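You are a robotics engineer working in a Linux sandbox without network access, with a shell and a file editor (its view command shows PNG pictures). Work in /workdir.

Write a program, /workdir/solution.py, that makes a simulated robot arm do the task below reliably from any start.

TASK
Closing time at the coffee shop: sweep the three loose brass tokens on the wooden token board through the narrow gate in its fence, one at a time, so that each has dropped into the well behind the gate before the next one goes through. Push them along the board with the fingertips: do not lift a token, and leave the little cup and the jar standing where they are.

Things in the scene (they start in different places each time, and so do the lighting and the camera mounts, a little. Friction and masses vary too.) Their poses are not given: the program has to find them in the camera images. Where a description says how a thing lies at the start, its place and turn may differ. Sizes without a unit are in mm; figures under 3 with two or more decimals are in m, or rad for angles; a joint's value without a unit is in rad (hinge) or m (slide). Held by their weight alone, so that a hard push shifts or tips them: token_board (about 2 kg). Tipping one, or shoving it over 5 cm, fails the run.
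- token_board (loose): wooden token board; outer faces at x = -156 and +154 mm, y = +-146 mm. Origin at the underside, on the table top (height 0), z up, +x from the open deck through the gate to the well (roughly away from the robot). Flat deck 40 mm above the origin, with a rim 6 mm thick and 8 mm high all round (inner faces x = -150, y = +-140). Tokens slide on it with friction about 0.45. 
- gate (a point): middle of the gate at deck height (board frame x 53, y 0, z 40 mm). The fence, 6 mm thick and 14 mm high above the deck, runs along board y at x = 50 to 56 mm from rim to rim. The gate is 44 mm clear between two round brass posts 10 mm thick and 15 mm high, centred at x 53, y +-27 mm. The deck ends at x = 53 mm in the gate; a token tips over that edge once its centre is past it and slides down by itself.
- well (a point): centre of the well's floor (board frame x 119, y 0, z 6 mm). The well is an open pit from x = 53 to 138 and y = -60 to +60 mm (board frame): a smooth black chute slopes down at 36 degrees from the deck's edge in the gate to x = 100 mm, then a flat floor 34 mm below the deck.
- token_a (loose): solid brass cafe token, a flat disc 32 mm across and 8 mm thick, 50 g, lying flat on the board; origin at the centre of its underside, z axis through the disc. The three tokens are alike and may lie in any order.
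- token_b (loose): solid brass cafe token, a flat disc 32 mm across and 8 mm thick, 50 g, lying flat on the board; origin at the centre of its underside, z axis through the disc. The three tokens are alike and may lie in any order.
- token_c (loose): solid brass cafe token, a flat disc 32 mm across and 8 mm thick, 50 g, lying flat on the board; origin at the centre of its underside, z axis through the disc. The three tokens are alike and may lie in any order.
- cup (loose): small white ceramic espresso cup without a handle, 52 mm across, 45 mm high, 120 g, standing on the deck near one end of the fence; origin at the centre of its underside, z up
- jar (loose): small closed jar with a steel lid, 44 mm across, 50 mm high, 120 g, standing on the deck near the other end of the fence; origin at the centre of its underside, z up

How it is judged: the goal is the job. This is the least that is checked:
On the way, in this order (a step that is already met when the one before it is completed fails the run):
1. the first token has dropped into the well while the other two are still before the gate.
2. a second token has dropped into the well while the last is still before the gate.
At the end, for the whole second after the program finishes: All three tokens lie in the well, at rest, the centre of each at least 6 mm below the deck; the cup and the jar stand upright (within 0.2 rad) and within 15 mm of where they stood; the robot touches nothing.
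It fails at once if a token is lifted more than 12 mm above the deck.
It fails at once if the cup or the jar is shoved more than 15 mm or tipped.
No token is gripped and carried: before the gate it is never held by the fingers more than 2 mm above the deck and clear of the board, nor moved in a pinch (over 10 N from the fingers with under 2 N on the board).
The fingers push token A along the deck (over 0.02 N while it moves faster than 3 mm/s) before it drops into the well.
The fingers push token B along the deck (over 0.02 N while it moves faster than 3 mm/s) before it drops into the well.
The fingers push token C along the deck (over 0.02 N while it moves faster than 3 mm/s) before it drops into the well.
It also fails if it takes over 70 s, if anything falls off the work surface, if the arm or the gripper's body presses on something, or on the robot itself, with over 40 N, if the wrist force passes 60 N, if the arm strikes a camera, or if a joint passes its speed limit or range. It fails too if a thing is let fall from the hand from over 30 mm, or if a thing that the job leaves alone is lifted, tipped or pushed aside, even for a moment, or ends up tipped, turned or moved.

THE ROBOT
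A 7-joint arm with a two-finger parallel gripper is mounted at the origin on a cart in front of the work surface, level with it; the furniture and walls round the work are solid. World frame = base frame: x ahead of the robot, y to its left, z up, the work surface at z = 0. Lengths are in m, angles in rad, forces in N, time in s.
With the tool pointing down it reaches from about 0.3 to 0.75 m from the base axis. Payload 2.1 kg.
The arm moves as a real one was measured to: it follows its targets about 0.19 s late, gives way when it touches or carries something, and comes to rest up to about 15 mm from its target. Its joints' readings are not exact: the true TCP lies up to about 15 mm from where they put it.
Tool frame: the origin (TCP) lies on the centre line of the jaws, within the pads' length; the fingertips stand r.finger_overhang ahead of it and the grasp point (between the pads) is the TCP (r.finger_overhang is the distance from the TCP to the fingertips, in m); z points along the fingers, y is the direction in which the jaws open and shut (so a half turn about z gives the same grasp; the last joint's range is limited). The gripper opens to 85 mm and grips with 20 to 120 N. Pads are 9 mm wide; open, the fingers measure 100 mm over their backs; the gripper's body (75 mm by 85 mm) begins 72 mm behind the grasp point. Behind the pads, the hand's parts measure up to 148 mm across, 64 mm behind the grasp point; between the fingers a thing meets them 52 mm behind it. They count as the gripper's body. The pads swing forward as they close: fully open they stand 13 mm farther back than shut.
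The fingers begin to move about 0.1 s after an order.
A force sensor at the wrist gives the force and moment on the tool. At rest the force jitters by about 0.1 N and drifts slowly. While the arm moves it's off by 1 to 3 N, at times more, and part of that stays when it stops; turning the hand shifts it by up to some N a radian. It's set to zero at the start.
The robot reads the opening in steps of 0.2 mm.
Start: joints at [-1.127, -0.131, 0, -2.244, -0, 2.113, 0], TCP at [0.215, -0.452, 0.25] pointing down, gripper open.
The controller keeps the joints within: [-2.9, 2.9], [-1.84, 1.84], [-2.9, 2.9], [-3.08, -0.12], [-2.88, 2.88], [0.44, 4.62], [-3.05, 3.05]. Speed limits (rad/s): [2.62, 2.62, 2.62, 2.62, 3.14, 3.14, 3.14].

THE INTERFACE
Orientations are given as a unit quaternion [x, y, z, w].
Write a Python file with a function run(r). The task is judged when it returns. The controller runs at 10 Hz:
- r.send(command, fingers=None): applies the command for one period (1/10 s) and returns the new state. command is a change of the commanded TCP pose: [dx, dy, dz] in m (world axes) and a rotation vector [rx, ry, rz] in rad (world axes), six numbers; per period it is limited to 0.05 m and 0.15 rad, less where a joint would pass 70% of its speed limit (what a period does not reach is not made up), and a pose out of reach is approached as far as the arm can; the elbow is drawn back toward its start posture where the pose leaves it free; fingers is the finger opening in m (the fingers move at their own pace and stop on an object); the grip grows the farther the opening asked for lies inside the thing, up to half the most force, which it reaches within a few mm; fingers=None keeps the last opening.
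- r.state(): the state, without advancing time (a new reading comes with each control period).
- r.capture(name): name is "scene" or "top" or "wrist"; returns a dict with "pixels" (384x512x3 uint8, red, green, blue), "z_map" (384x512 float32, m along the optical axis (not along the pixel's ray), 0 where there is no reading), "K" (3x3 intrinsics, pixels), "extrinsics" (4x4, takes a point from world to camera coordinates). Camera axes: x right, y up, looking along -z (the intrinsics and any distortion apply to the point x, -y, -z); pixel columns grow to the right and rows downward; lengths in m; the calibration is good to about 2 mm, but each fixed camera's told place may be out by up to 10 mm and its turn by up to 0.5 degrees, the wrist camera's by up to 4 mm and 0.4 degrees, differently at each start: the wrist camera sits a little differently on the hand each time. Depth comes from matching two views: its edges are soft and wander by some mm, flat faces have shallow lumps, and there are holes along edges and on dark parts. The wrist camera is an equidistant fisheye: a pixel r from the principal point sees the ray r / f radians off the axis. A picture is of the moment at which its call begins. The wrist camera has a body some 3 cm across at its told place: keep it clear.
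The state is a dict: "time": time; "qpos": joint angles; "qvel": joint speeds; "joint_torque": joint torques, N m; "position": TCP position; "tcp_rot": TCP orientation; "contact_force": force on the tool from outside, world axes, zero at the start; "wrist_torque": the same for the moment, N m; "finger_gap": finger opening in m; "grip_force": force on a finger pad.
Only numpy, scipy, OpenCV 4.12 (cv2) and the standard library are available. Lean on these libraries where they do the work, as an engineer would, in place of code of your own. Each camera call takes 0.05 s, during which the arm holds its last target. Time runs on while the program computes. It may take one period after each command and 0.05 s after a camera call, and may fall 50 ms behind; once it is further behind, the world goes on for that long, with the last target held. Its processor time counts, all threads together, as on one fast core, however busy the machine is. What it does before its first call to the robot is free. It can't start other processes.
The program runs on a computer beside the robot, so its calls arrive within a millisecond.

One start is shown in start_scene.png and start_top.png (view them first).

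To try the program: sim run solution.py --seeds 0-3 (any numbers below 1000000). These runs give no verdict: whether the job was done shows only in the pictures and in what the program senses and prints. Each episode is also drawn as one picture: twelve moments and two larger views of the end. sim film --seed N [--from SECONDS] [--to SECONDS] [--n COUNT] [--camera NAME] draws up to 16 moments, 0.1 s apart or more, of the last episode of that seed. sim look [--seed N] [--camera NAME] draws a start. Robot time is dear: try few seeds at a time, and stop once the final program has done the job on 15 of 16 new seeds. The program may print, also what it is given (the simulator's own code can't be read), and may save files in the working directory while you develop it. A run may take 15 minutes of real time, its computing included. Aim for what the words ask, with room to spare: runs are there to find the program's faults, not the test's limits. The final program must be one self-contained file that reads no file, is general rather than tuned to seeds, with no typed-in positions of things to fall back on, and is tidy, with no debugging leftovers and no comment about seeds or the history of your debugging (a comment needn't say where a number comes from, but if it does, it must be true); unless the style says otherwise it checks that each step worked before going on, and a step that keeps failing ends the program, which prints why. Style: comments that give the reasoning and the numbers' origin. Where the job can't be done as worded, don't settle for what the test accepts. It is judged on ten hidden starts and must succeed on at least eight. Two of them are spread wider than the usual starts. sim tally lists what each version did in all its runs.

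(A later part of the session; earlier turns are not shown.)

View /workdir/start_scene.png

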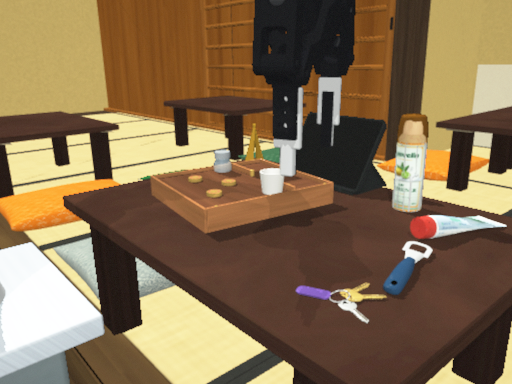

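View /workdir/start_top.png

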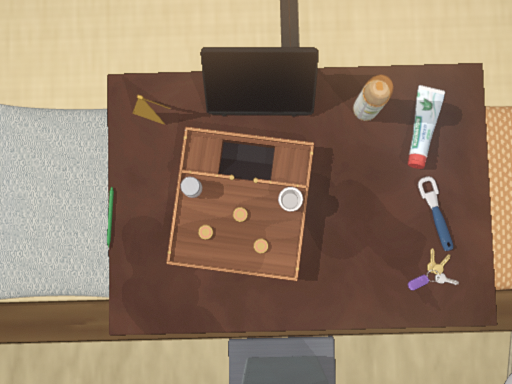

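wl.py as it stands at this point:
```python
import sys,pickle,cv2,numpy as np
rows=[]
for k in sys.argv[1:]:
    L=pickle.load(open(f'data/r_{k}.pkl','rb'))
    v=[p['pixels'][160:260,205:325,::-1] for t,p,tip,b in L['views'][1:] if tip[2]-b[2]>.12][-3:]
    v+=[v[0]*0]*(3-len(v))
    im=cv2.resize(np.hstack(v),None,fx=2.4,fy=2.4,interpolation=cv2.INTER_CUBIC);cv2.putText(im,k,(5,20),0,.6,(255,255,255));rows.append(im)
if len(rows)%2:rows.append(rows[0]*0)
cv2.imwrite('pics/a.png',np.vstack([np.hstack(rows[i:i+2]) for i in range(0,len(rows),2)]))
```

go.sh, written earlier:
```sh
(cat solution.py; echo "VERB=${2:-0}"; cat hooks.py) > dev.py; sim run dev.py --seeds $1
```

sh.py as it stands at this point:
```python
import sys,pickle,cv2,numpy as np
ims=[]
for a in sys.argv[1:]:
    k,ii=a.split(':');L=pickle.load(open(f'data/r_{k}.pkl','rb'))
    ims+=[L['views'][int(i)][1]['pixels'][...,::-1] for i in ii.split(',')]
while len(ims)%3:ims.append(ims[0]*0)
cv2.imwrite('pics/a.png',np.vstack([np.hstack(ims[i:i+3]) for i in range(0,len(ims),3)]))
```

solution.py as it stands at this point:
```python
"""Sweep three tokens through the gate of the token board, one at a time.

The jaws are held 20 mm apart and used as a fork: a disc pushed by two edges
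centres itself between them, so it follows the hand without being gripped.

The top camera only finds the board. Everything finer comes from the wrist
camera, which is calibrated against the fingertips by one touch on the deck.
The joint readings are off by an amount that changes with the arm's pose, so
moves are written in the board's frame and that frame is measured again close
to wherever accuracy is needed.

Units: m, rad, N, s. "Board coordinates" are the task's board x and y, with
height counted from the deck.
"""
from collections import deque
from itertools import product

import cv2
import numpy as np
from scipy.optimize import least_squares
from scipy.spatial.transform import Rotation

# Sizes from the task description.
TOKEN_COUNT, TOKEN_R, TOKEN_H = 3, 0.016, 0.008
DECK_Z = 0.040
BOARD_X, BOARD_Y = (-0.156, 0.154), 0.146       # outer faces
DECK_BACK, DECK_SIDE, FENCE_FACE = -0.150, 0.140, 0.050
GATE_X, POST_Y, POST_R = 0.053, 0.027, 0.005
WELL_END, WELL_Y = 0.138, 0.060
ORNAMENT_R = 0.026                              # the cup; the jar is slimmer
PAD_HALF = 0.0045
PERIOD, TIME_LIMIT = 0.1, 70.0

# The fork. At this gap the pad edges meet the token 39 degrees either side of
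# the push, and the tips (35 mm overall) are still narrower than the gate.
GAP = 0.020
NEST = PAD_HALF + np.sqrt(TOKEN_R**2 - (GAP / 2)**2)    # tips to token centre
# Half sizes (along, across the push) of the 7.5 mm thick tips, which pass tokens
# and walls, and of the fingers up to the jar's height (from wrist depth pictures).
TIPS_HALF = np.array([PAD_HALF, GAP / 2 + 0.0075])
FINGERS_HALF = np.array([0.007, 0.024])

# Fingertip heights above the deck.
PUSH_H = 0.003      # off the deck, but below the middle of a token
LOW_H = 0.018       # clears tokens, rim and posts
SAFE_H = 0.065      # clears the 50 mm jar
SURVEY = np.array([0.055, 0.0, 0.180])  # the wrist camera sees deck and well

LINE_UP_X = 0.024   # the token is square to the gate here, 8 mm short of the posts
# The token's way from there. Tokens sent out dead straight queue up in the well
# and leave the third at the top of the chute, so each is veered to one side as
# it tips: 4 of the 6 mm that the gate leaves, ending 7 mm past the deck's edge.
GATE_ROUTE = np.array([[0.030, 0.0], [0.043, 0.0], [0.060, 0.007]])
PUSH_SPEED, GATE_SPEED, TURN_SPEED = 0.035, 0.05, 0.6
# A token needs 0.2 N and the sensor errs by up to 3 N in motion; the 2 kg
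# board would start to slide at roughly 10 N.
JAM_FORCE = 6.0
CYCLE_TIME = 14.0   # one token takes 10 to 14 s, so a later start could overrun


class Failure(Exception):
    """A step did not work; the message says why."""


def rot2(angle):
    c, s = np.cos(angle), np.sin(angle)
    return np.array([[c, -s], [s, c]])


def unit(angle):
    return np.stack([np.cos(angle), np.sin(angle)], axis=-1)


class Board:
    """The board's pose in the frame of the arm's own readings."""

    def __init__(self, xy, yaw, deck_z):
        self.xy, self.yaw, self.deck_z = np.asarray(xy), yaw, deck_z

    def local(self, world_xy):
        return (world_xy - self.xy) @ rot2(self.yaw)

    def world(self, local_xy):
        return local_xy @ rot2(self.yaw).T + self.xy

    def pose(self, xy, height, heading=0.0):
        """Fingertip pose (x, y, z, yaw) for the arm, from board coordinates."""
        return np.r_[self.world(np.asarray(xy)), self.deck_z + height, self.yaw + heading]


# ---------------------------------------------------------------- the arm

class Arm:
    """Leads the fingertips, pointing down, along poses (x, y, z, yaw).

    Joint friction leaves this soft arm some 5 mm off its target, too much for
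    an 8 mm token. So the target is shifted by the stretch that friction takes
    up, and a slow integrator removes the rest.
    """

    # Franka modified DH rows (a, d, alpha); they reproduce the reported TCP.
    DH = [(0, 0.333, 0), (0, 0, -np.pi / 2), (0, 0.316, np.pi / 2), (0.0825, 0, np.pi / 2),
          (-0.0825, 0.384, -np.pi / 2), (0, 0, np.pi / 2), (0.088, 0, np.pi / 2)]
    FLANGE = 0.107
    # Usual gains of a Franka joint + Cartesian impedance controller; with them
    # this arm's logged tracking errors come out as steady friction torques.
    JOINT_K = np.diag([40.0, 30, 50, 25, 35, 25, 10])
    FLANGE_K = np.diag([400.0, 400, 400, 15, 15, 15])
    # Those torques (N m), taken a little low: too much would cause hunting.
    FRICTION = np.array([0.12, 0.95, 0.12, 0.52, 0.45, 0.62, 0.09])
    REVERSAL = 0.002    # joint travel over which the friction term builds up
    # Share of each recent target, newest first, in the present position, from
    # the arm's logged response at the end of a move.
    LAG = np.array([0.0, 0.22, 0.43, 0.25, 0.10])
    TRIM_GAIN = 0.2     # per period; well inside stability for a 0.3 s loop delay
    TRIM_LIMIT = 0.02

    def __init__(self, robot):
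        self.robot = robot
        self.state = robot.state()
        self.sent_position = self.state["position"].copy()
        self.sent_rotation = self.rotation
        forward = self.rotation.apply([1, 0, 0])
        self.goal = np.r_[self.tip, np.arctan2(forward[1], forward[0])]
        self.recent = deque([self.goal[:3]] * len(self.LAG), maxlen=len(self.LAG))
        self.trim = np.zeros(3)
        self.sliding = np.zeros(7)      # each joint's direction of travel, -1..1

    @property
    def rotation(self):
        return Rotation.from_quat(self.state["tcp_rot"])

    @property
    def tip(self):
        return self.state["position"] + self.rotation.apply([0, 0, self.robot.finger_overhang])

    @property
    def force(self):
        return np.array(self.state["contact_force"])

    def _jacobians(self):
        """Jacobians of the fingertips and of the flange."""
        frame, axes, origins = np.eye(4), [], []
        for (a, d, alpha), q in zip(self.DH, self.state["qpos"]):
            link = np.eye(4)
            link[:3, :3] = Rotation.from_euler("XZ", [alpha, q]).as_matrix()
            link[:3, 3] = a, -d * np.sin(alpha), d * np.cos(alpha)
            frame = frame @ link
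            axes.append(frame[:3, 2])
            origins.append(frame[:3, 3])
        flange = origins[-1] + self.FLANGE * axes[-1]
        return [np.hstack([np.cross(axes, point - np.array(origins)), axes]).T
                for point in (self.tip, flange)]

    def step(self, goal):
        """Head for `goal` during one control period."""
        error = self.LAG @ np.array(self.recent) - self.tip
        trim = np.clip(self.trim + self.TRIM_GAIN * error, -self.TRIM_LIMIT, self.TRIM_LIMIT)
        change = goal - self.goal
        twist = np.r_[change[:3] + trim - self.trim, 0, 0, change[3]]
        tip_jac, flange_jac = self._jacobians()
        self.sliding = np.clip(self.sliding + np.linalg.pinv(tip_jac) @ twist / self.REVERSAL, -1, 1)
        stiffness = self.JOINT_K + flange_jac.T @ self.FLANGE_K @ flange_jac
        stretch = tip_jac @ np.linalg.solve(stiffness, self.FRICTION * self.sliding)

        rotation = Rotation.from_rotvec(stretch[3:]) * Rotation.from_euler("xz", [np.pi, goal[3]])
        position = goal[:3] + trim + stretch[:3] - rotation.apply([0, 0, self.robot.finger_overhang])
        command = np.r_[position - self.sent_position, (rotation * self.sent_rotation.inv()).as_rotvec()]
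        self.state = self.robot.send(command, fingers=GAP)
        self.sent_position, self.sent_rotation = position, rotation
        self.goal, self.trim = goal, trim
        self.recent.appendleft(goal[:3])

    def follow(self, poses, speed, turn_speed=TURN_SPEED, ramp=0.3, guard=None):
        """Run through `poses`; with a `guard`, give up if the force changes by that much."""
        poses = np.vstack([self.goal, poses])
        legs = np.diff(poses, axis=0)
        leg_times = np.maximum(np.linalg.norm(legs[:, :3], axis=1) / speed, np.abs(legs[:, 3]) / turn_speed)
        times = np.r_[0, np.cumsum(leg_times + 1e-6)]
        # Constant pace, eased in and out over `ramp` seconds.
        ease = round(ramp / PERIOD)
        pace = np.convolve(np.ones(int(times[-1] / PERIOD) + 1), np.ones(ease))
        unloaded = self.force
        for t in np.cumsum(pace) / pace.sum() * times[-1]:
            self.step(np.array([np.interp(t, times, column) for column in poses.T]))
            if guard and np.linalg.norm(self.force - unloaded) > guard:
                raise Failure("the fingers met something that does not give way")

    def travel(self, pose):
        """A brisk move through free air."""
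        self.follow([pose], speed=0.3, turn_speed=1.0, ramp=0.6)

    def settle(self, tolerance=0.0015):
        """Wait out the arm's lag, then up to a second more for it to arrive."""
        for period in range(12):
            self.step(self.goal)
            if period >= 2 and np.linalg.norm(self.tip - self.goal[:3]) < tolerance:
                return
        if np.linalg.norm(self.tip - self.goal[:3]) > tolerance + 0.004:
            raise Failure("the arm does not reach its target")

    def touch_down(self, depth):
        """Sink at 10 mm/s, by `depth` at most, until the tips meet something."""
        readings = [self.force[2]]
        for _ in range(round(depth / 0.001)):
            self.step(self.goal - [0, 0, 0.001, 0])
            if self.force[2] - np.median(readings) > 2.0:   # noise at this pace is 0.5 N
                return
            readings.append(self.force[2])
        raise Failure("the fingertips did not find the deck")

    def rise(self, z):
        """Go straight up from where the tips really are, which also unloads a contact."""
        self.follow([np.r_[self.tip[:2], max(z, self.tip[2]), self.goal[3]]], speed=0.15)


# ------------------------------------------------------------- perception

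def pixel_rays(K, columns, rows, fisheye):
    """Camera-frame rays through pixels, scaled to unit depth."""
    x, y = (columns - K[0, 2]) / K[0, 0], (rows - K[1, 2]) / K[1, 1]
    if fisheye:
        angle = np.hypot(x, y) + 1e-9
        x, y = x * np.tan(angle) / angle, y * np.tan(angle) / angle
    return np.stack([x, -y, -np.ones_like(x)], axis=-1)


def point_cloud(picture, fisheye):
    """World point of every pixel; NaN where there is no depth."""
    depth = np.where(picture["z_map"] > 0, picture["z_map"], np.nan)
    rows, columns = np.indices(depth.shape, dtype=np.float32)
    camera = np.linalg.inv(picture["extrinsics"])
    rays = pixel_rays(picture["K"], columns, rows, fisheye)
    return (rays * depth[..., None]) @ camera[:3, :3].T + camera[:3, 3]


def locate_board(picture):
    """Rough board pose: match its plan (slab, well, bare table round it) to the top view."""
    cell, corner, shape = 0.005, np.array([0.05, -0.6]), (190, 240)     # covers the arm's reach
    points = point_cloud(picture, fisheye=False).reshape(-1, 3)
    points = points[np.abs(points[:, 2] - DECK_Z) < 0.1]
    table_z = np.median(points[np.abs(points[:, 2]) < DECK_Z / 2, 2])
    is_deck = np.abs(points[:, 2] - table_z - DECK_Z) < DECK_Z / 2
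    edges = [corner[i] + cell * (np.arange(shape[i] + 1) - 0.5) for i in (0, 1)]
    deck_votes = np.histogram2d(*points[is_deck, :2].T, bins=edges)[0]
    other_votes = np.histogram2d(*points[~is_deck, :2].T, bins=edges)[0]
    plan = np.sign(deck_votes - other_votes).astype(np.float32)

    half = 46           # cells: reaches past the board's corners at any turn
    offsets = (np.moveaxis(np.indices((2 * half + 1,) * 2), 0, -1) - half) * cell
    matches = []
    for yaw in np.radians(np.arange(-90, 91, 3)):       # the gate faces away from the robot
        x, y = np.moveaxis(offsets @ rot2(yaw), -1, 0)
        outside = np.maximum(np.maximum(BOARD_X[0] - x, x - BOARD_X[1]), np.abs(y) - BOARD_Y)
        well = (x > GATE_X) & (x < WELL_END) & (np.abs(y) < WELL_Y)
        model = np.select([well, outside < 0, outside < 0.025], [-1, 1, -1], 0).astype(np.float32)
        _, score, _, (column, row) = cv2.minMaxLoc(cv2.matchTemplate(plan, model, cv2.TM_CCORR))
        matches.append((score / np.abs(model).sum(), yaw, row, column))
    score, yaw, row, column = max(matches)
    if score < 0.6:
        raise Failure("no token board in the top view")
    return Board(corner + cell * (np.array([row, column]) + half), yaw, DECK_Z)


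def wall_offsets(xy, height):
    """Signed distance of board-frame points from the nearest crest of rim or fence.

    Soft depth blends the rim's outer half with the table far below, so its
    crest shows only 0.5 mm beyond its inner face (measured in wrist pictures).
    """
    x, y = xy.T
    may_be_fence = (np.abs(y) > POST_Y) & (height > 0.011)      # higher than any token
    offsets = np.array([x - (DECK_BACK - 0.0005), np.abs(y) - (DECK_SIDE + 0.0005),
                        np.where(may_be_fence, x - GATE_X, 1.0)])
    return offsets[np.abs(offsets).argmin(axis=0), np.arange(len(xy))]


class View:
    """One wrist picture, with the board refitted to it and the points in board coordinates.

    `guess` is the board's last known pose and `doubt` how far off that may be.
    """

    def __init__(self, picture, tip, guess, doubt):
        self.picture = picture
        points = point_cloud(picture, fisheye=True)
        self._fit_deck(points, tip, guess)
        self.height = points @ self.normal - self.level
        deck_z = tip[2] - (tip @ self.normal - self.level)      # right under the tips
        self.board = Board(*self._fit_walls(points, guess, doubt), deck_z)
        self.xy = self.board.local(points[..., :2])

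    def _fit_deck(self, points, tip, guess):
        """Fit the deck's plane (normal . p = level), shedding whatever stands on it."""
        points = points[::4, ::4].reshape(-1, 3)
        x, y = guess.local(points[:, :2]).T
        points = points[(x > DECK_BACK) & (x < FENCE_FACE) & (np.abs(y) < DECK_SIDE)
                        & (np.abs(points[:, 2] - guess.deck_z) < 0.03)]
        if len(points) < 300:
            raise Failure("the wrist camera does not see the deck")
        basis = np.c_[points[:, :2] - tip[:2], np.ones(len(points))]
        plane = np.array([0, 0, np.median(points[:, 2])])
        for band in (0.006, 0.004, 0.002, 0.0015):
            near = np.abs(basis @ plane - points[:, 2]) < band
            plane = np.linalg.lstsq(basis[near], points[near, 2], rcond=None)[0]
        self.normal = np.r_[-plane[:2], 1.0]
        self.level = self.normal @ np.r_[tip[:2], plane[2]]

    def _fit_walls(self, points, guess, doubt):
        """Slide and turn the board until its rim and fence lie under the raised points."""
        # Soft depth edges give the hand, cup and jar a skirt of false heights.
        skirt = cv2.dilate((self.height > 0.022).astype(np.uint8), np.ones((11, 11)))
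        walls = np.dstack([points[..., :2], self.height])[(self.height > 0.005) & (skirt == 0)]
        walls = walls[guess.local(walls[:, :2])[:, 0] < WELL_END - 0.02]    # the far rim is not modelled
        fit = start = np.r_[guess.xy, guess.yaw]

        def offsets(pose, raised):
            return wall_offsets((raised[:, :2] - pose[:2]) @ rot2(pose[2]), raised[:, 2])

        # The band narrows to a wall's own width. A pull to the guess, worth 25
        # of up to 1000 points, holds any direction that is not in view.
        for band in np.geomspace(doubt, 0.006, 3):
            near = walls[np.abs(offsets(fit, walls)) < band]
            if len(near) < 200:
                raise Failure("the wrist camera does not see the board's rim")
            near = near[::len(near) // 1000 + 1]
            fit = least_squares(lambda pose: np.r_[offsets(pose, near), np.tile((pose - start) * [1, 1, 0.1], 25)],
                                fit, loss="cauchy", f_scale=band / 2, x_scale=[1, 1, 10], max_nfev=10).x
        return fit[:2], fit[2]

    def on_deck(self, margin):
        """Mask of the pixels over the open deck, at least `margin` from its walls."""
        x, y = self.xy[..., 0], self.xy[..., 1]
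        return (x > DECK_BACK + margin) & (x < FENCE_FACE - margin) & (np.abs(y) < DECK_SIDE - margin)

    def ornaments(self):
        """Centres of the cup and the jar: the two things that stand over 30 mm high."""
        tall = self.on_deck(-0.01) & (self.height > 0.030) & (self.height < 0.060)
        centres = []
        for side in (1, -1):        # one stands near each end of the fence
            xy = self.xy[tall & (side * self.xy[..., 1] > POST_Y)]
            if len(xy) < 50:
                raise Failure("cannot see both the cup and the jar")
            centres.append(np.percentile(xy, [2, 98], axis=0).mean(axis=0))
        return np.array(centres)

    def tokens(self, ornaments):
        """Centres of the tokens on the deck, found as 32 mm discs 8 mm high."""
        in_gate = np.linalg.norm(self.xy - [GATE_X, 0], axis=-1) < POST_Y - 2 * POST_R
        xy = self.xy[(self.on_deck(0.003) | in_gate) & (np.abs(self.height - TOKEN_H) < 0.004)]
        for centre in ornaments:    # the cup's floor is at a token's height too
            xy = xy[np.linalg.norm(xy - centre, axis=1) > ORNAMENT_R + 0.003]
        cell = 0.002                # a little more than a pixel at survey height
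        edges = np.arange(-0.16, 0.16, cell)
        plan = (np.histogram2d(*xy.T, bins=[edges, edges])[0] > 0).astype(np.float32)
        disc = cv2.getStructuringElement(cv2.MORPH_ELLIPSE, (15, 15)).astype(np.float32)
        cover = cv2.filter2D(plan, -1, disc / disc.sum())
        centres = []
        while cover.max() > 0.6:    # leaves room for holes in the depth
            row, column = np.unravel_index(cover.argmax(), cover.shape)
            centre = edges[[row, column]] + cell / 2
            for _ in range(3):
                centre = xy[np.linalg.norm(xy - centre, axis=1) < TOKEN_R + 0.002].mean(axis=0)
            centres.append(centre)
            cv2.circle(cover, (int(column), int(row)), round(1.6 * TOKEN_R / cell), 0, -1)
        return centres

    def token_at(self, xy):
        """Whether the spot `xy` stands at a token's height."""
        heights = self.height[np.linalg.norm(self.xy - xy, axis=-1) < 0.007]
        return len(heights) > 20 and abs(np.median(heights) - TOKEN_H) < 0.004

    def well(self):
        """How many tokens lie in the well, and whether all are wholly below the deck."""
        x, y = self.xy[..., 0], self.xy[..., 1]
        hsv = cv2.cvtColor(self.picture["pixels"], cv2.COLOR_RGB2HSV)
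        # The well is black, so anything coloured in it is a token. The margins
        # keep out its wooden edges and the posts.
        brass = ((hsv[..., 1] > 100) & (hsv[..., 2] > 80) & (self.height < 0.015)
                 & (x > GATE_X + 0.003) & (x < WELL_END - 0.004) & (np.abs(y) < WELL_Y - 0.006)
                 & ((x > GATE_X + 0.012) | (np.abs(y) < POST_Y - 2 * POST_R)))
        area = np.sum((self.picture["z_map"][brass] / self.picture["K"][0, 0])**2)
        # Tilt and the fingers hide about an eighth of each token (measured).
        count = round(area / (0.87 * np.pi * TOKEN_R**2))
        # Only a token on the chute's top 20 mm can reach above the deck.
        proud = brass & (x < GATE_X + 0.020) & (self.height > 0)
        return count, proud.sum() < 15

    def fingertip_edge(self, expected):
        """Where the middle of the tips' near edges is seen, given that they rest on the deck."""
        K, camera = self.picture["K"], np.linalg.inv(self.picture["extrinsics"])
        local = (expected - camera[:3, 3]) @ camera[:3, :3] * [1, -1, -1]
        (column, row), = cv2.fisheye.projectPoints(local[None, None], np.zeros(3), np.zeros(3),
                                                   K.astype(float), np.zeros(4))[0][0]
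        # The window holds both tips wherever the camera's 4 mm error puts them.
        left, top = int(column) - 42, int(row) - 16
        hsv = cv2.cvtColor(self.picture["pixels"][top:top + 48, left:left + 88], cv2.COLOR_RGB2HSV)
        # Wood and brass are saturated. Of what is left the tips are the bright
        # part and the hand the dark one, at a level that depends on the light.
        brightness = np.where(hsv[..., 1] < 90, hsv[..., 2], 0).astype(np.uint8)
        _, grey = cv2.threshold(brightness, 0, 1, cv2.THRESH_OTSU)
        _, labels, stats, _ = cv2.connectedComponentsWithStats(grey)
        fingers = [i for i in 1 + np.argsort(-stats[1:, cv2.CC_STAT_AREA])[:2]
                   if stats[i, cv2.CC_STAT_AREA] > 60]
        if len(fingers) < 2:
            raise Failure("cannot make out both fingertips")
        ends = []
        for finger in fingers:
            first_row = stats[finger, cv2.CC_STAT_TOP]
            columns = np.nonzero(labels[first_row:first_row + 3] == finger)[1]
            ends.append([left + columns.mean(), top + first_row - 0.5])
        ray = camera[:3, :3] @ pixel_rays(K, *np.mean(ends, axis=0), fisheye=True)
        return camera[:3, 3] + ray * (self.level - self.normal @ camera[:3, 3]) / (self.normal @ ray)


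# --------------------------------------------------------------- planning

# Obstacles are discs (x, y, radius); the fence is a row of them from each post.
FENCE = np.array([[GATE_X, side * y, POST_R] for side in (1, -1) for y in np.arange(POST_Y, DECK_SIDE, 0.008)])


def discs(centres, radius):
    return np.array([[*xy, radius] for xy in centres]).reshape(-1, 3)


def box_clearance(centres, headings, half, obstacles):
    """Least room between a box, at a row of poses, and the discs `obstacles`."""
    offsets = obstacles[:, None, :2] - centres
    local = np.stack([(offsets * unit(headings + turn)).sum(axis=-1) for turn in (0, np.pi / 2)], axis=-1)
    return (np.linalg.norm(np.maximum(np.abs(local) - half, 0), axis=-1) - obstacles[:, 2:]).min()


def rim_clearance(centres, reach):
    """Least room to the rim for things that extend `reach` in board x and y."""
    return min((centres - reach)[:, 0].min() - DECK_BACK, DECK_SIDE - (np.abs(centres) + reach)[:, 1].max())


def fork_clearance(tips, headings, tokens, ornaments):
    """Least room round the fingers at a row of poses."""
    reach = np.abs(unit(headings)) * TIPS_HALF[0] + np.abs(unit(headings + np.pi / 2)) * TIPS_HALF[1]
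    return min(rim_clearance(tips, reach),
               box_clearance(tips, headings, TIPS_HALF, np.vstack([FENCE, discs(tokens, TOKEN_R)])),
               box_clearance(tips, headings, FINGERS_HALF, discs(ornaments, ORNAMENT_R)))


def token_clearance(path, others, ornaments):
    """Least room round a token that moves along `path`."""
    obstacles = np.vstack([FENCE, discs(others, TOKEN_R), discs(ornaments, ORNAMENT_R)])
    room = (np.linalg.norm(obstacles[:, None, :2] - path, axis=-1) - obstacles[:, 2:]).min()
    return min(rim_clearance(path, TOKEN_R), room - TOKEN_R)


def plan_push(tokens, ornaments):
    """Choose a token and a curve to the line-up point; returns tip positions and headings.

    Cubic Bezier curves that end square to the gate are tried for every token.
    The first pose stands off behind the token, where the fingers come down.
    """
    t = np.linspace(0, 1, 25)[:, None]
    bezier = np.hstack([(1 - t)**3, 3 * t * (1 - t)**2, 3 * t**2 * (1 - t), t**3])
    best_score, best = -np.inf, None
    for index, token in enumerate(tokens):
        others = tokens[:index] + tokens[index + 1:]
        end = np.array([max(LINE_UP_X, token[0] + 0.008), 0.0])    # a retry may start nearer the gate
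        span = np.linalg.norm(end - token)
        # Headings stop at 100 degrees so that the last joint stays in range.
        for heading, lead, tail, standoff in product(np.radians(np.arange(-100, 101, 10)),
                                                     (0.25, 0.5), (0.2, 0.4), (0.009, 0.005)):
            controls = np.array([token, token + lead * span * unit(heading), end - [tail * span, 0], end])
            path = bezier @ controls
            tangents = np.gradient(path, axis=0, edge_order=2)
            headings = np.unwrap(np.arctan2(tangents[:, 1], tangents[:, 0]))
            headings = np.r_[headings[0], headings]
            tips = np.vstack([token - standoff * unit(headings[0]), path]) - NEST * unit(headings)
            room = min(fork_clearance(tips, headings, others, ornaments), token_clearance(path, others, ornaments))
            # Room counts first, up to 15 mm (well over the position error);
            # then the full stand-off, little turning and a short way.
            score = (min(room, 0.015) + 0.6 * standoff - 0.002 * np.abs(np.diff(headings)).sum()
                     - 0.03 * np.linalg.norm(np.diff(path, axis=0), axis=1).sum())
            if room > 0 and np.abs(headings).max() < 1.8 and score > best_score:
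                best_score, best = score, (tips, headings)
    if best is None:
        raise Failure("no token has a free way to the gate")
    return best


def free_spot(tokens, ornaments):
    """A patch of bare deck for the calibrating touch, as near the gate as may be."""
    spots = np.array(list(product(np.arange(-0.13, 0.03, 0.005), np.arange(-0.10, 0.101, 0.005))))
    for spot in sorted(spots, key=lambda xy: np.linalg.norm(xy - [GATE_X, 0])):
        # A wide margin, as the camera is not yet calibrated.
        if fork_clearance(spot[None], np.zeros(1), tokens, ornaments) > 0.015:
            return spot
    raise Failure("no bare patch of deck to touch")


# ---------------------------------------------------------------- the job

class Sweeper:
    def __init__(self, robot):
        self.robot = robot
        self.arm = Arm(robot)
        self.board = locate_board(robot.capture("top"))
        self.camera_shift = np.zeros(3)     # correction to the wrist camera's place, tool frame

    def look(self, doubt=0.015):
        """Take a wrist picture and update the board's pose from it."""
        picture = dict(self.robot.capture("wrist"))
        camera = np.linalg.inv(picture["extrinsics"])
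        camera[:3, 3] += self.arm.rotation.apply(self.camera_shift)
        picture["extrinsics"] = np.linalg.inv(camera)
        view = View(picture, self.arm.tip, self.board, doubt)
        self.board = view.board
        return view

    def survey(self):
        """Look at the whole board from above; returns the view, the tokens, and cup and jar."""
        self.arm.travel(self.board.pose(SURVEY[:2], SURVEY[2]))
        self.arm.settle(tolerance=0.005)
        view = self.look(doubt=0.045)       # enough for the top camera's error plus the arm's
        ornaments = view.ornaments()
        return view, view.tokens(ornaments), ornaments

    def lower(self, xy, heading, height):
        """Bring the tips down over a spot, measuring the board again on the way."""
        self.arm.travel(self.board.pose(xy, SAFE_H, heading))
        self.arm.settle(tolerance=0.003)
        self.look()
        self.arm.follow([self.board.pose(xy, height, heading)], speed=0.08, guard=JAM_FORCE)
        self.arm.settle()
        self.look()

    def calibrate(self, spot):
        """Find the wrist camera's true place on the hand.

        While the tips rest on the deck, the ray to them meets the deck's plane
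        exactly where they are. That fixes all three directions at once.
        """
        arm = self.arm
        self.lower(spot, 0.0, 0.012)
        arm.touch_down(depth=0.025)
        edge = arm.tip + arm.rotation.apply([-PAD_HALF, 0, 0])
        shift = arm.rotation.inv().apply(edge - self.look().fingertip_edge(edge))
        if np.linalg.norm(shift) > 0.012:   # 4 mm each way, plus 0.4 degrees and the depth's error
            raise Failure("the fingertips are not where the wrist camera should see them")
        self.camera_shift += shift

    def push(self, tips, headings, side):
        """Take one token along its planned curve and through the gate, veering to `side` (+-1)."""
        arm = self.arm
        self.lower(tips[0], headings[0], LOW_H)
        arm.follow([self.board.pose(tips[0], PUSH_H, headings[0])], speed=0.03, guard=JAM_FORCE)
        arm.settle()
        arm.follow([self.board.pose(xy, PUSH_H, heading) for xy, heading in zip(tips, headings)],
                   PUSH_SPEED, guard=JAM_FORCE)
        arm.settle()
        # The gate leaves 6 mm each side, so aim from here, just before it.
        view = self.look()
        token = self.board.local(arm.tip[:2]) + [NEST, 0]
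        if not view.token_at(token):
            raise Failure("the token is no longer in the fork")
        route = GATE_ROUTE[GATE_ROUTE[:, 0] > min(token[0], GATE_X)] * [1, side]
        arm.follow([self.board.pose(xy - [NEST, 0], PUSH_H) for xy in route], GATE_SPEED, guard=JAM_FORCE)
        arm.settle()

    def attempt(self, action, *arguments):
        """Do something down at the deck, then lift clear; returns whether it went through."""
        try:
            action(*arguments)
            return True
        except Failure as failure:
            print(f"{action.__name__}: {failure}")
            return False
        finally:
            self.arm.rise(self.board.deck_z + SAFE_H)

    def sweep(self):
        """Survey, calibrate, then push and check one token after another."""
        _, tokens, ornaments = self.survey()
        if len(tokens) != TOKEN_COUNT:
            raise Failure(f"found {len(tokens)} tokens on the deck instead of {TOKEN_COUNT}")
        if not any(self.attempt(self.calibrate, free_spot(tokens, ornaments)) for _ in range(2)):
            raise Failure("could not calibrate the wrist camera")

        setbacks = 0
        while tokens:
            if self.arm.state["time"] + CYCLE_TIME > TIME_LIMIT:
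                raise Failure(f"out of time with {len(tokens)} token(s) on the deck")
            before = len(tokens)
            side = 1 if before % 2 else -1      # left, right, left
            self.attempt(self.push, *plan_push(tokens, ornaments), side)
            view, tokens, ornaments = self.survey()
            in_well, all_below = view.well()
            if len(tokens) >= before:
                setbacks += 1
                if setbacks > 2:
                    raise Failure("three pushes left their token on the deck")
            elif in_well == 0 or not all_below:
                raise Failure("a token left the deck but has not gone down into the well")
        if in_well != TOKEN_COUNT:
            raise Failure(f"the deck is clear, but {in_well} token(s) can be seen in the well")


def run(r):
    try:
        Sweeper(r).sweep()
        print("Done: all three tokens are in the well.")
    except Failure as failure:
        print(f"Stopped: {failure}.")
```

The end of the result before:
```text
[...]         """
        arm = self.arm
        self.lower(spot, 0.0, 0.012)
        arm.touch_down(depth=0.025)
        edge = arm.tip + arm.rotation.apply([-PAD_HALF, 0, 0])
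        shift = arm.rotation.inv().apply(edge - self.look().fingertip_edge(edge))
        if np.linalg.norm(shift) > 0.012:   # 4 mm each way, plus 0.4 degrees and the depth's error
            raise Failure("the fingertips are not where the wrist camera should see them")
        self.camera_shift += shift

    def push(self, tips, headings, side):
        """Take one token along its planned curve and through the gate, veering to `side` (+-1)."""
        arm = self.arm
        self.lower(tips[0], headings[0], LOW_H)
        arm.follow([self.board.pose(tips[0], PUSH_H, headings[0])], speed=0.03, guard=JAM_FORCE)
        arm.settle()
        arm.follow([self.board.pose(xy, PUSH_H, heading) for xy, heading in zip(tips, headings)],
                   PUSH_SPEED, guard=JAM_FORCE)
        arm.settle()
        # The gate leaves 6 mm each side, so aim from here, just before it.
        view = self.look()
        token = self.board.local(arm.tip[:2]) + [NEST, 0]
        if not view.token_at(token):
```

```bash
cd /workdir; sim run solution.py --seeds 100-107 > o1.txt; grep -v drawn o1.txt | grep -v printed:; cat > ends.py <<'E'
import sys,cv2,numpy as np
fs=[l.split('picture: ')[1].strip() for l in open(sys.argv[1]) if 'drawn' in l];ims=[]
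for f in fs:
    im=cv2.resize(cv2.imread(f)[740:970,195:425],None,fx=1.9,fy=1.9,interpolation=cv2.INTER_CUBIC);im=cv2.convertScaleAbs(im,alpha=1.5);cv2.putText(im,f[-7:-4],(5,20),0,.6,(255,255,255));ims.append(im)
cv2.imwrite('pics/a.png',np.vstack([np.hstack(ims[i:i+4]) for i in range(0,len(ims),4)]))
E
python3 ends.py o1.txt
```

View /workdir/pics/a.png

```text
seed 100: ran (44.52 s, 0.07 s of it while the program computed)
  peaks (forces smoothed over 0.04 s; joint_speed as a share of its limit): {'wrist_N': 4.95, 'joint_speed': 0.39}
    Done: all three tokens are in the well.
seed 101: ran (48.61 s, 0.06 s of it while the program computed)
  peaks (forces smoothed over 0.04 s; joint_speed as a share of its limit): {'wrist_N': 4.18, 'joint_speed': 0.37}
    Done: all three tokens are in the well.
seed 102: ran (46.32 s, 0.07 s of it while the program computed)
  peaks (forces smoothed over 0.04 s; joint_speed as a share of its limit): {'wrist_N': 5.92, 'joint_speed': 0.37}
    Done: all three tokens are in the well.
seed 103: ran (43.42 s, 0.07 s of it while the program computed)
  peaks (forces smoothed over 0.04 s; joint_speed as a share of its limit): {'wrist_N': 4.66, 'joint_speed': 0.42}
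    Done: all three tokens are in the well.
seed 104: ran (45.92 s, 0.07 s of it while the program computed)
  peaks (forces smoothed over 0.04 s; joint_speed as a share of its limit): {'wrist_N': 5.72, 'joint_speed': 0.39}
    Done: all three tokens are in the well.
seed 105: ran (46.81 s, 0.06 s of it while the program computed)
  peaks (forces smoothed over 0.04 s; joint_speed as a share of its limit): {'wrist_N': 4.17, 'joint_speed': 0.36}
    Done: all three tokens are in the well.
seed 106: ran (45.52 s, 0.07 s of it while the program computed)
  peaks (forces smoothed over 0.04 s; joint_speed as a share of its limit): {'wrist_N': 5.34, 'joint_speed': 0.37}
    Stopped: the deck is clear, but 5 token(s) can be seen in the well.
seed 107: ran (43.72 s, 0.07 s of it while the program computed)
  peaks (forces smoothed over 0.04 s; joint_speed as a share of its limit): {'wrist_N': 4.6, 'joint_speed': 0.37}
    Done: all three tokens are in the well.
8 run
```

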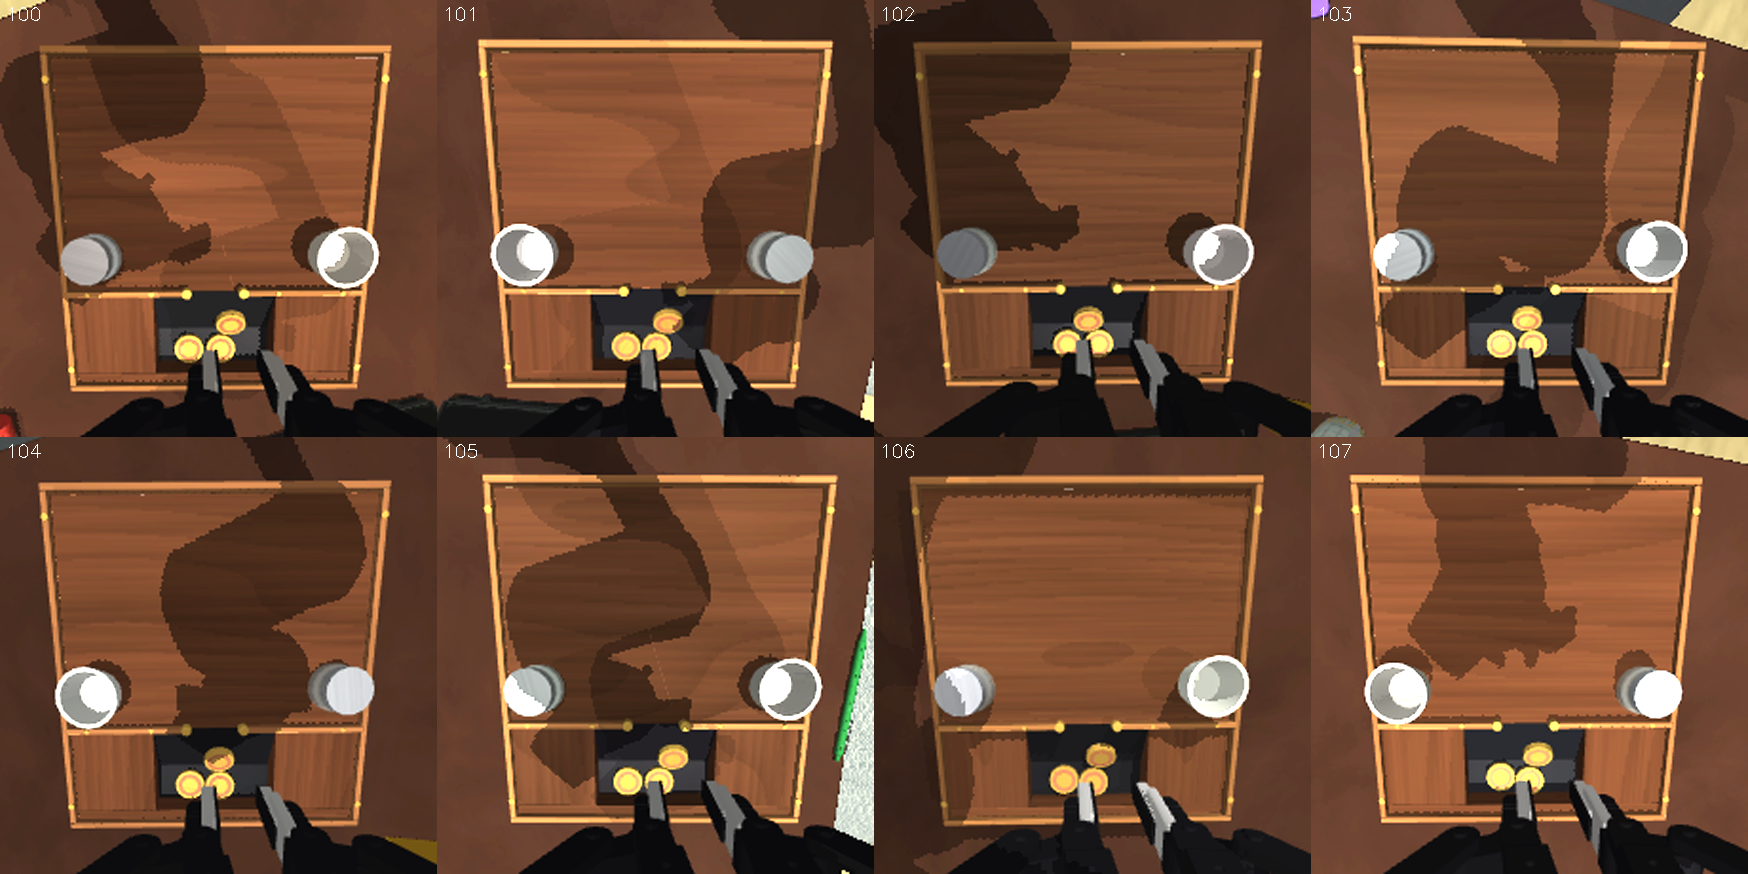

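```bash
cd /workdir; sh go.sh 106 > o.txt; cat o.txt; python3 wl.py $(awk '/ log /{print $2}' o.txt); cat > col2.py <<'E'
import glob,pickle
from solution import *
for f in sorted(glob.glob('data/r_*')):
    L=pickle.load(open(f,'rb'));t,p,tip,b=L['views'][-1];v=View(p,tip,Board(*b),.045);x,y=v.xy[...,0],v.xy[...,1]
    h=cv2.cvtColor(p['pixels'],cv2.COLOR_RGB2HSV);m=(x>.066)&(x<.134)&(abs(y)<.054)&(v.height<.015)
    c=p['pixels'][...,0].astype(int)-p['pixels'][...,2];deck=np.median(c[v.on_deck(.01)])
    print(f,deck,np.histogram(c[m],bins=np.arange(-20,221,20))[0])
E
python3 col2.py
```

View /workdir/pics/a.png

```text
seed 106: ran (45.52 s, 0.07 s of it while the program computed)
  peaks (forces smoothed over 0.04 s; joint_speed as a share of its limit): {'wrist_N': 5.34, 'joint_speed': 0.37}
  printed:
    3.4 survey [-65.6 -79.8] [-59.8  -3.4] [-50.6  55.7] orn [  14.8  107.3   16.2 -107.3] well (0, np.True_) board [510.6  57.4] -1.1
      shift [1.  0.4 1.9]
      push heading 0 err [0.5 1.1 1.6] h 2.1..4.8 dF [0.9 1.3 0.8] end [43.1  6.5]
    19.1 survey [-50.6  55.2] [-65.3 -79.3] orn [  15.2  106.4   15.8 -107.5] well (2, np.True_) board [511.7  58.2] -1.1
      push heading -40 err [0.6 2.  1.3] h 2.2..4.7 dF [0.6 0.9 0.9] end [42.9 -6.5]
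    31.1 survey [-65.9 -79.4] orn [  15.3  106.5   15.4 -107.1] well (4, np.True_) board [511.9  57.5] -1.1
      push heading 50 err [0.7 2.5 1.6] h 2.2..5.0 dF [0.4 1.1 0.9] end [42.9  6.8]
    44.2 survey orn [  15.   107.2   15.9 -107.2] well (5, np.True_) board [511.7  57.5] -1.3
    Stopped: the deck is clear, but 5 token(s) can be seen in the well.
    log 5106
seed 106 drawn, picture: /workdir/pics/film_32_106.png
1 run
data/r_5018.pkl 51.0 [   0  295 1891   55   46   30   25   33  324  464  319   29]
data/r_5106.pkl 107.0 [   0   13 1596  582  116   48   48   57  146  550  389    0]
data/r_5154.pkl 45.0 [ 993 1371   38   40   29   22  120  174  115  331  132    0]
data/r_5316.pkl 57.0 [ 389 1436   48   45   38   35   23   32  102  384  371  259]
data/r_5357.pkl 98.0 [1001 1018   59   45   30   30   43   35  139  364  468  134]
data/r_5571.pkl 101.0 [   0  155 2061   74   45   43   89  159  131  285  469  109]
data/r_5662.pkl 92.0 [   1  845 1407   59   35   33   40   34   39  201  685  192]
data/r_5701.pkl 52.0 [1001 1007   67   38   41   47   43  119  572  229  122    0]
data/r_5726.pkl 105.0 [ 685 1233   50   44   22   29   26   30   32  412  617   81]
data/r_5784.pkl 75.0 [   7 2047   74   53   49   52   61  142  403  461   64    3]
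data/r_5889.pkl 49.0 [ 344 1670   76   86   81  136  845    8   18   36   29    0]
```

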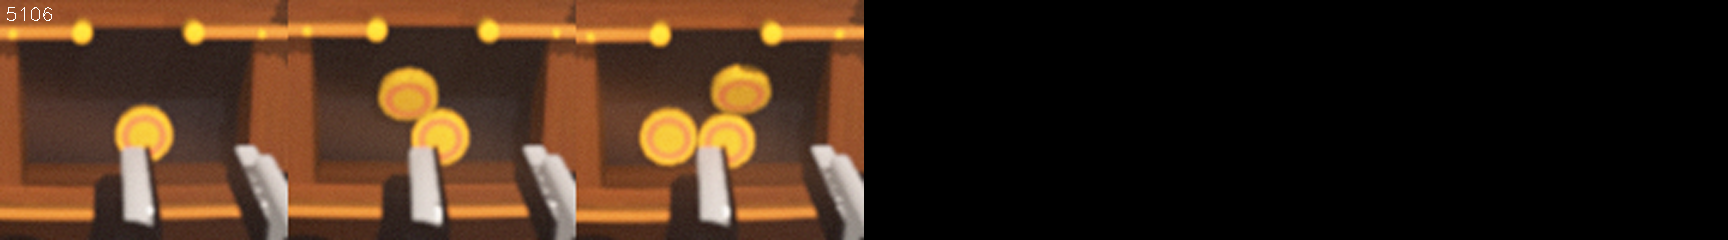

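```bash
cd /workdir; python3 - <<'E'
s=open('solution.py').read()
i=s.index('        hsv = cv2.cvtColor(self.picture["pixels"], cv2.COLOR_RGB2HSV)\n        # The well');j=s.index('        area = np.sum(')
s=s[:i]+'''        # The margins keep out the well's wooden edges, the posts and the hand.
        inside = ((x > GATE_X + 0.003) & (x < WELL_END - 0.004) & (np.abs(y) < WELL_Y - 0.006)
                  & ((x > GATE_X + 0.012) | (np.abs(y) < POST_Y - 2 * POST_R)) & (self.height < 0.015))
        # Glare can tint the black well, so compare with the well itself. Even in
        # shadow, brass measures some 100 levels warmer (red less blue).
        warmth = self.picture["pixels"][..., 0].astype(int) - self.picture["pixels"][..., 2]
        brass = inside & (warmth > np.percentile(warmth[inside], 30) + 60)
'''+s[j:]
open('solution.py','w').write(s)
E
sed 's/return count, proud.sum() < 15/return round(float(area\/(.87*np.pi*TOKEN_R**2)),2),int(proud.sum())/' solution.py > sol_dbg.py
cat > off6.py <<'E'
import glob,pickle
from sol_dbg import *
for f in sorted(glob.glob('data/r_*')):
    L=pickle.load(open(f,'rb'));print(f,[View(p,tp,Board(*bb),.045).well() for t,p,tp,bb in L['views'] if tp[2]-bb[2]>.12])
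E
python3 off6.py
```

```text
data/r_5018.pkl [(0.0, 0), (0.81, 0), (1.88, 0), (2.96, 0)]
data/r_5106.pkl [(0.0, 0), (0.92, 0), (1.98, 0), (2.96, 0)]
data/r_5154.pkl [(0.0, 0), (0.92, 0), (1.85, 0), (2.54, 176)]
data/r_5316.pkl [(0.0, 0), (0.93, 0), (2.09, 0), (3.1, 0)]
data/r_5357.pkl [(0.01, 0), (0.88, 0), (1.99, 0), (3.11, 0)]
data/r_5571.pkl [(0.0, 0), (1.12, 0), (2.17, 0), (3.11, 0)]
data/r_5662.pkl [(0.0, 0), (0.94, 0), (2.03, 0), (3.01, 0)]
data/r_5701.pkl [(0.01, 0), (0.79, 0), (1.94, 0), (2.84, 0)]
data/r_5726.pkl [(0.0, 0), (0.92, 0), (2.12, 0), (3.13, 0)]
data/r_5784.pkl [(0.0, 0), (1.06, 0), (1.91, 0), (2.94, 0)]
data/r_5889.pkl [(0.0, 0), (0.84, 0), (1.81, 0), (2.8, 0)]
```

```bash
cd /workdir; sim run solution.py --seeds 200-207 > o1.txt; grep -v drawn o1.txt | grep -v printed:; python3 ends.py o1.txt
```

View /workdir/pics/a.png

```text
seed 200: ran (45.23 s, 0.07 s of it while the program computed)
  peaks (forces smoothed over 0.04 s; joint_speed as a share of its limit): {'wrist_N': 5.45, 'joint_speed': 0.39}
    Done: all three tokens are in the well.
seed 201: ran (45.22 s, 0.07 s of it while the program computed)
  peaks (forces smoothed over 0.04 s; joint_speed as a share of its limit): {'wrist_N': 4.26, 'joint_speed': 0.39}
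    Done: all three tokens are in the well.
seed 202: ran (44.92 s, 0.07 s of it while the program computed)
  peaks (forces smoothed over 0.04 s; joint_speed as a share of its limit): {'wrist_N': 4.81, 'joint_speed': 0.4}
    Done: all three tokens are in the well.
seed 203: ran (48.02 s, 0.07 s of it while the program computed)
  peaks (forces smoothed over 0.04 s; joint_speed as a share of its limit): {'wrist_N': 4.31, 'joint_speed': 0.39}
    Done: all three tokens are in the well.
seed 204: ran (47.72 s, 0.07 s of it while the program computed)
  peaks (forces smoothed over 0.04 s; joint_speed as a share of its limit): {'wrist_N': 4.42, 'joint_speed': 0.36}
    Done: all three tokens are in the well.
seed 205: ran (46.03 s, 0.07 s of it while the program computed)
  peaks (forces smoothed over 0.04 s; joint_speed as a share of its limit): {'wrist_N': 4.9, 'joint_speed': 0.37}
    Done: all three tokens are in the well.
seed 206: ran (45.22 s, 0.07 s of it while the program computed)
  peaks (forces smoothed over 0.04 s; joint_speed as a share of its limit): {'wrist_N': 4.78, 'joint_speed': 0.37}
    Done: all three tokens are in the well.
seed 207: ran (44.61 s, 0.06 s of it while the program computed)
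  peaks (forces smoothed over 0.04 s; joint_speed as a share of its limit): {'wrist_N': 4.76, 'joint_speed': 0.39}
    Done: all three tokens are in the well.
8 run
```

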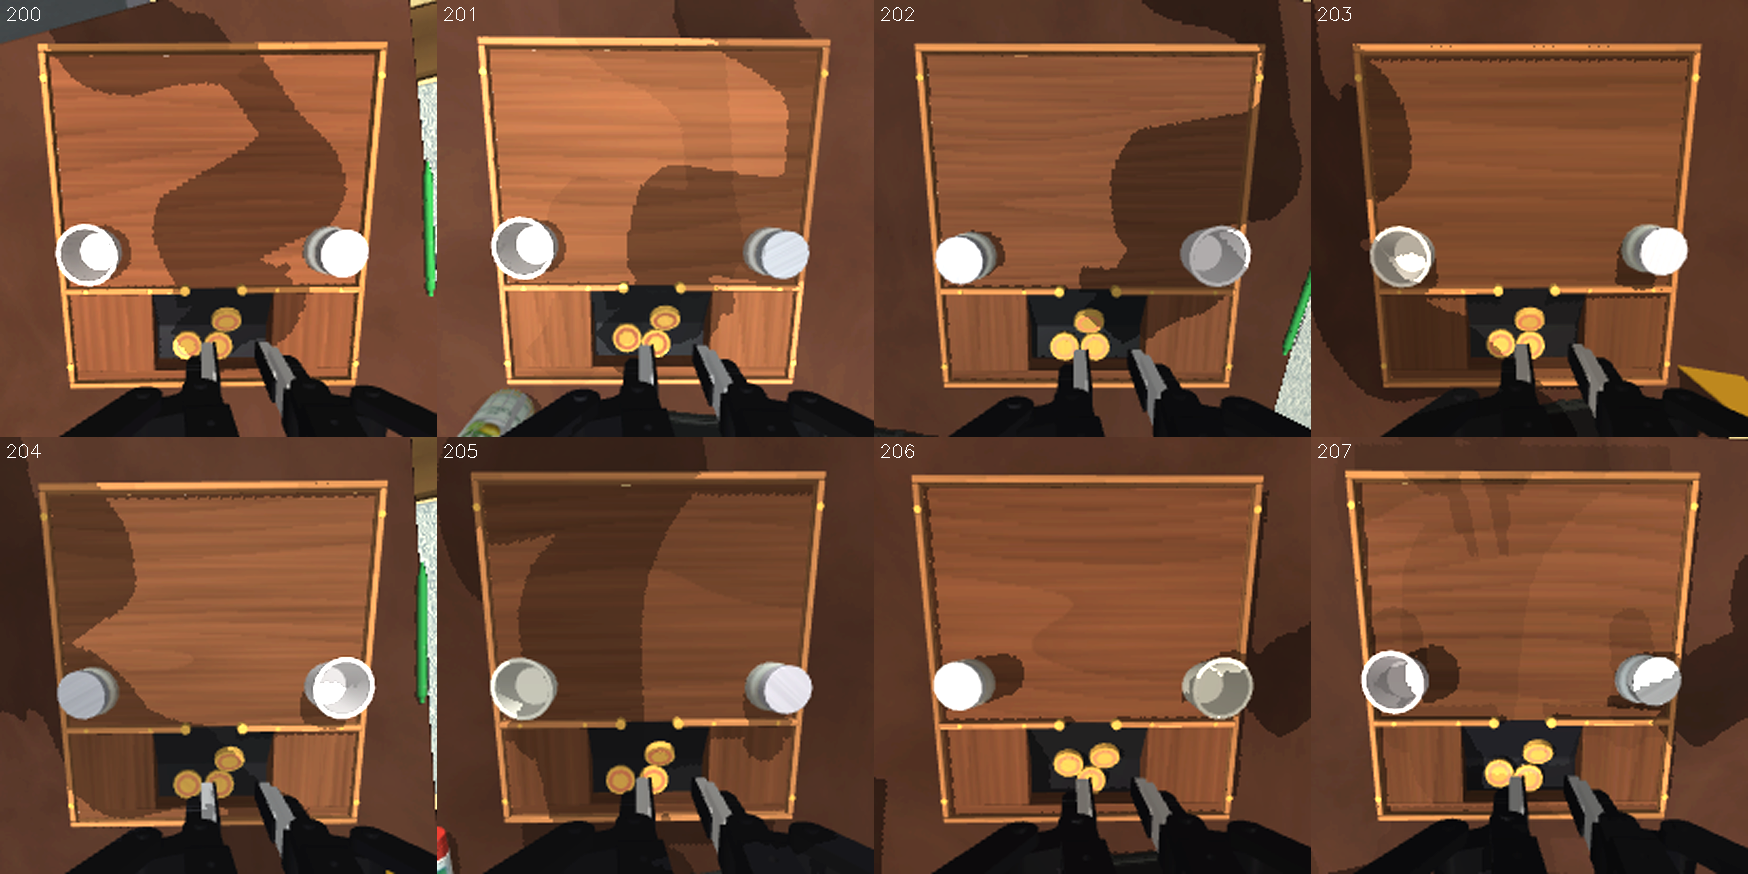

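```bash
cd /workdir; sim run solution.py --seeds 208-215 > o2.txt; grep -v drawn o2.txt | grep -v printed:; python3 ends.py o2.txt; sim tally solution.py | tail -20; sim film --seed 208 --from 39.5 --to 43.5 --n 16 --camera wrist
```

View /workdir/pics/a.png

```text
seed 208: ran (45.02 s, 0.07 s of it while the program computed)
  peaks (forces smoothed over 0.04 s; joint_speed as a share of its limit): {'wrist_N': 4.13, 'joint_speed': 0.37}
    Done: all three tokens are in the well.
seed 209: ran (45.01 s, 0.06 s of it while the program computed)
  peaks (forces smoothed over 0.04 s; joint_speed as a share of its limit): {'wrist_N': 5.52, 'joint_speed': 0.4}
    Done: all three tokens are in the well.
seed 210: ran (46.11 s, 0.06 s of it while the program computed)
  peaks (forces smoothed over 0.04 s; joint_speed as a share of its limit): {'wrist_N': 4.41, 'joint_speed': 0.33}
    Stopped: a token left the deck but has not gone down into the well.
seed 211: ran (47.32 s, 0.07 s of it while the program computed)
  peaks (forces smoothed over 0.04 s; joint_speed as a share of its limit): {'wrist_N': 4.17, 'joint_speed': 0.37}
    Done: all three tokens are in the well.
seed 212: ran (45.03 s, 0.07 s of it while the program computed)
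  peaks (forces smoothed over 0.04 s; joint_speed as a share of its limit): {'wrist_N': 4.75, 'joint_speed': 0.38}
    Done: all three tokens are in the well.
seed 213: ran (45.62 s, 0.07 s of it while the program computed)
  peaks (forces smoothed over 0.04 s; joint_speed as a share of its limit): {'wrist_N': 4.91, 'joint_speed': 0.41}
    Done: all three tokens are in the well.
seed 214: ran (46.32 s, 0.07 s of it while the program computed)
  peaks (forces smoothed over 0.04 s; joint_speed as a share of its limit): {'wrist_N': 4.38, 'joint_speed': 0.39}
    Done: all three tokens are in the well.
seed 215: ran (45.12 s, 0.07 s of it while the program computed)
  peaks (forces smoothed over 0.04 s; joint_speed as a share of its limit): {'wrist_N': 4.09, 'joint_speed': 0.39}
    Done: all three tokens are in the well.
8 run
version 1, grab.py: 8 runs, on seeds 0-7; peak wrist force 0 N, highest fall 0 mm, largest shift of a thing to be left alone 1 mm
version 2, probe.py: 2 runs, on seeds 0-1; peak wrist force 4 N, highest fall 0 mm, largest shift of a thing to be left alone 1 mm
version 3, dev.py: 2 runs, on seeds 0-1; peak wrist force 5 N, highest fall 4 mm, largest shift of a thing to be left alone 1 mm
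version 4, dev.py: 3 runs, on seeds 1-3; peak wrist force 4 N, highest fall 4 mm, largest shift of a thing to be left alone 1 mm
version 5, dev.py: 6 runs, on seeds 10-15; peak wrist force 6 N, highest fall 5 mm, largest shift of a thing to be left alone 0 mm
version 6, creep.py: 2 runs, on seeds 11-12; peak wrist force 5 N, highest fall 4 mm, largest shift of a thing to be left alone 0 mm
version 7, solution.py: 8 runs, on seeds 100-107; peak wrist force 6 N, highest fall 5 mm, largest shift of a thing to be left alone 0 mm
version 8, dev.py: 1 runs, on seeds 106; peak wrist force 5 N, highest fall 4 mm, largest shift of a thing to be left alone 0 mm
version 9, solution.py as it stands: 16 runs, on seeds 200-215; peak wrist force 6 N, highest fall 4 mm, largest shift of a thing to be left alone 1 mm
picture: /workdir/pics/part_3_208.png
```

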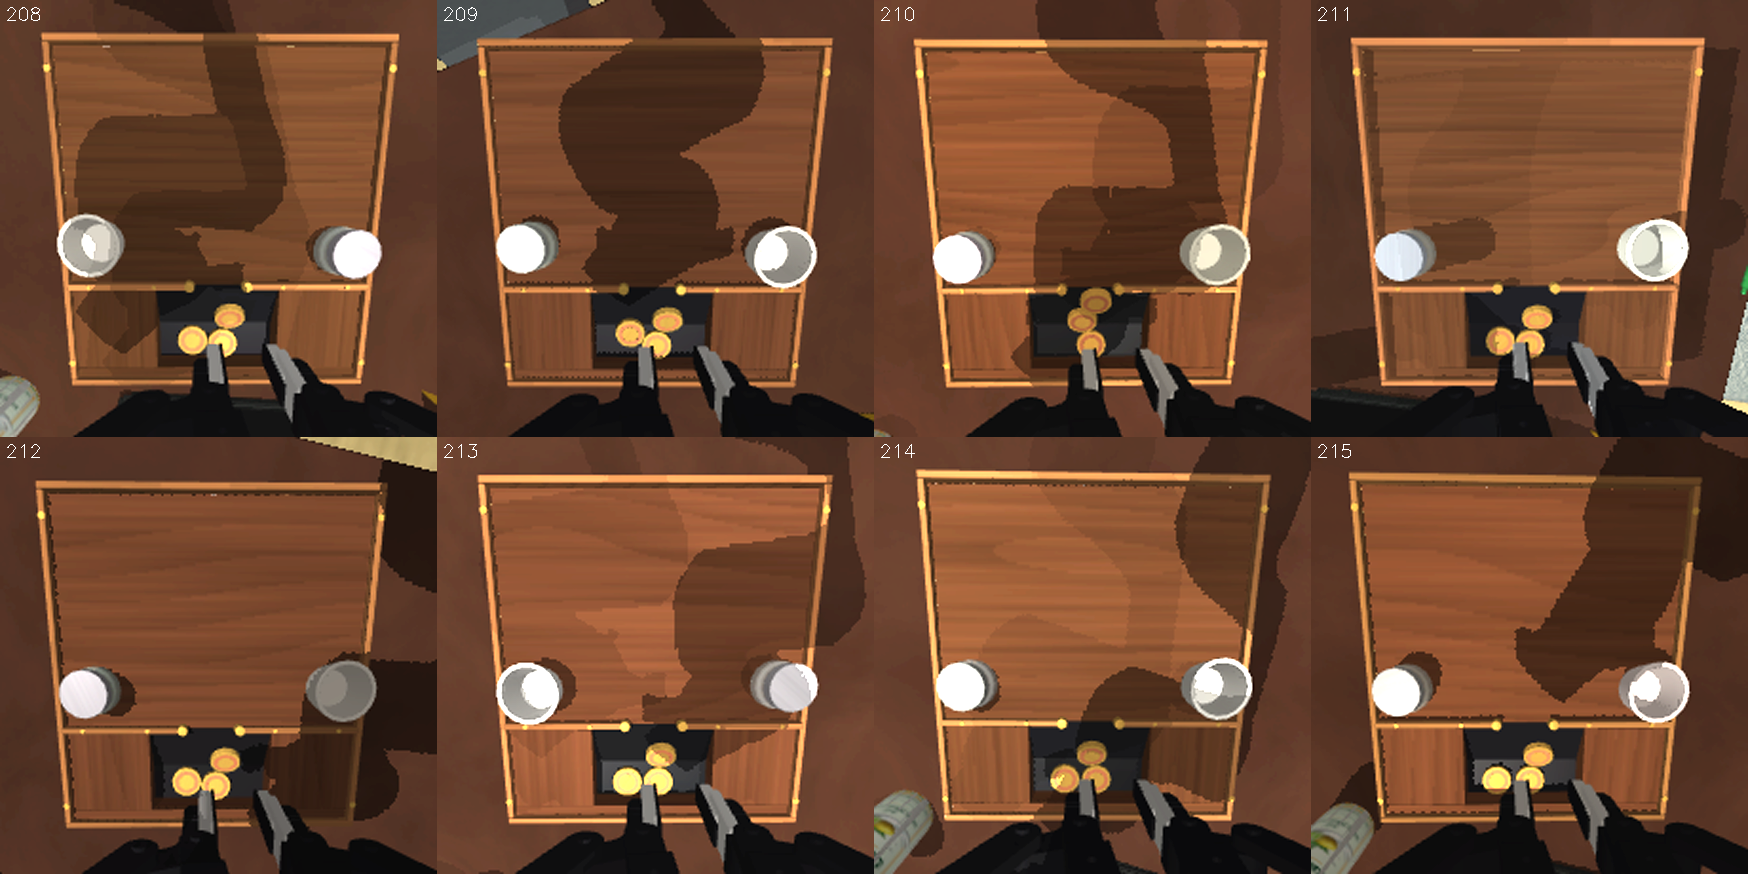

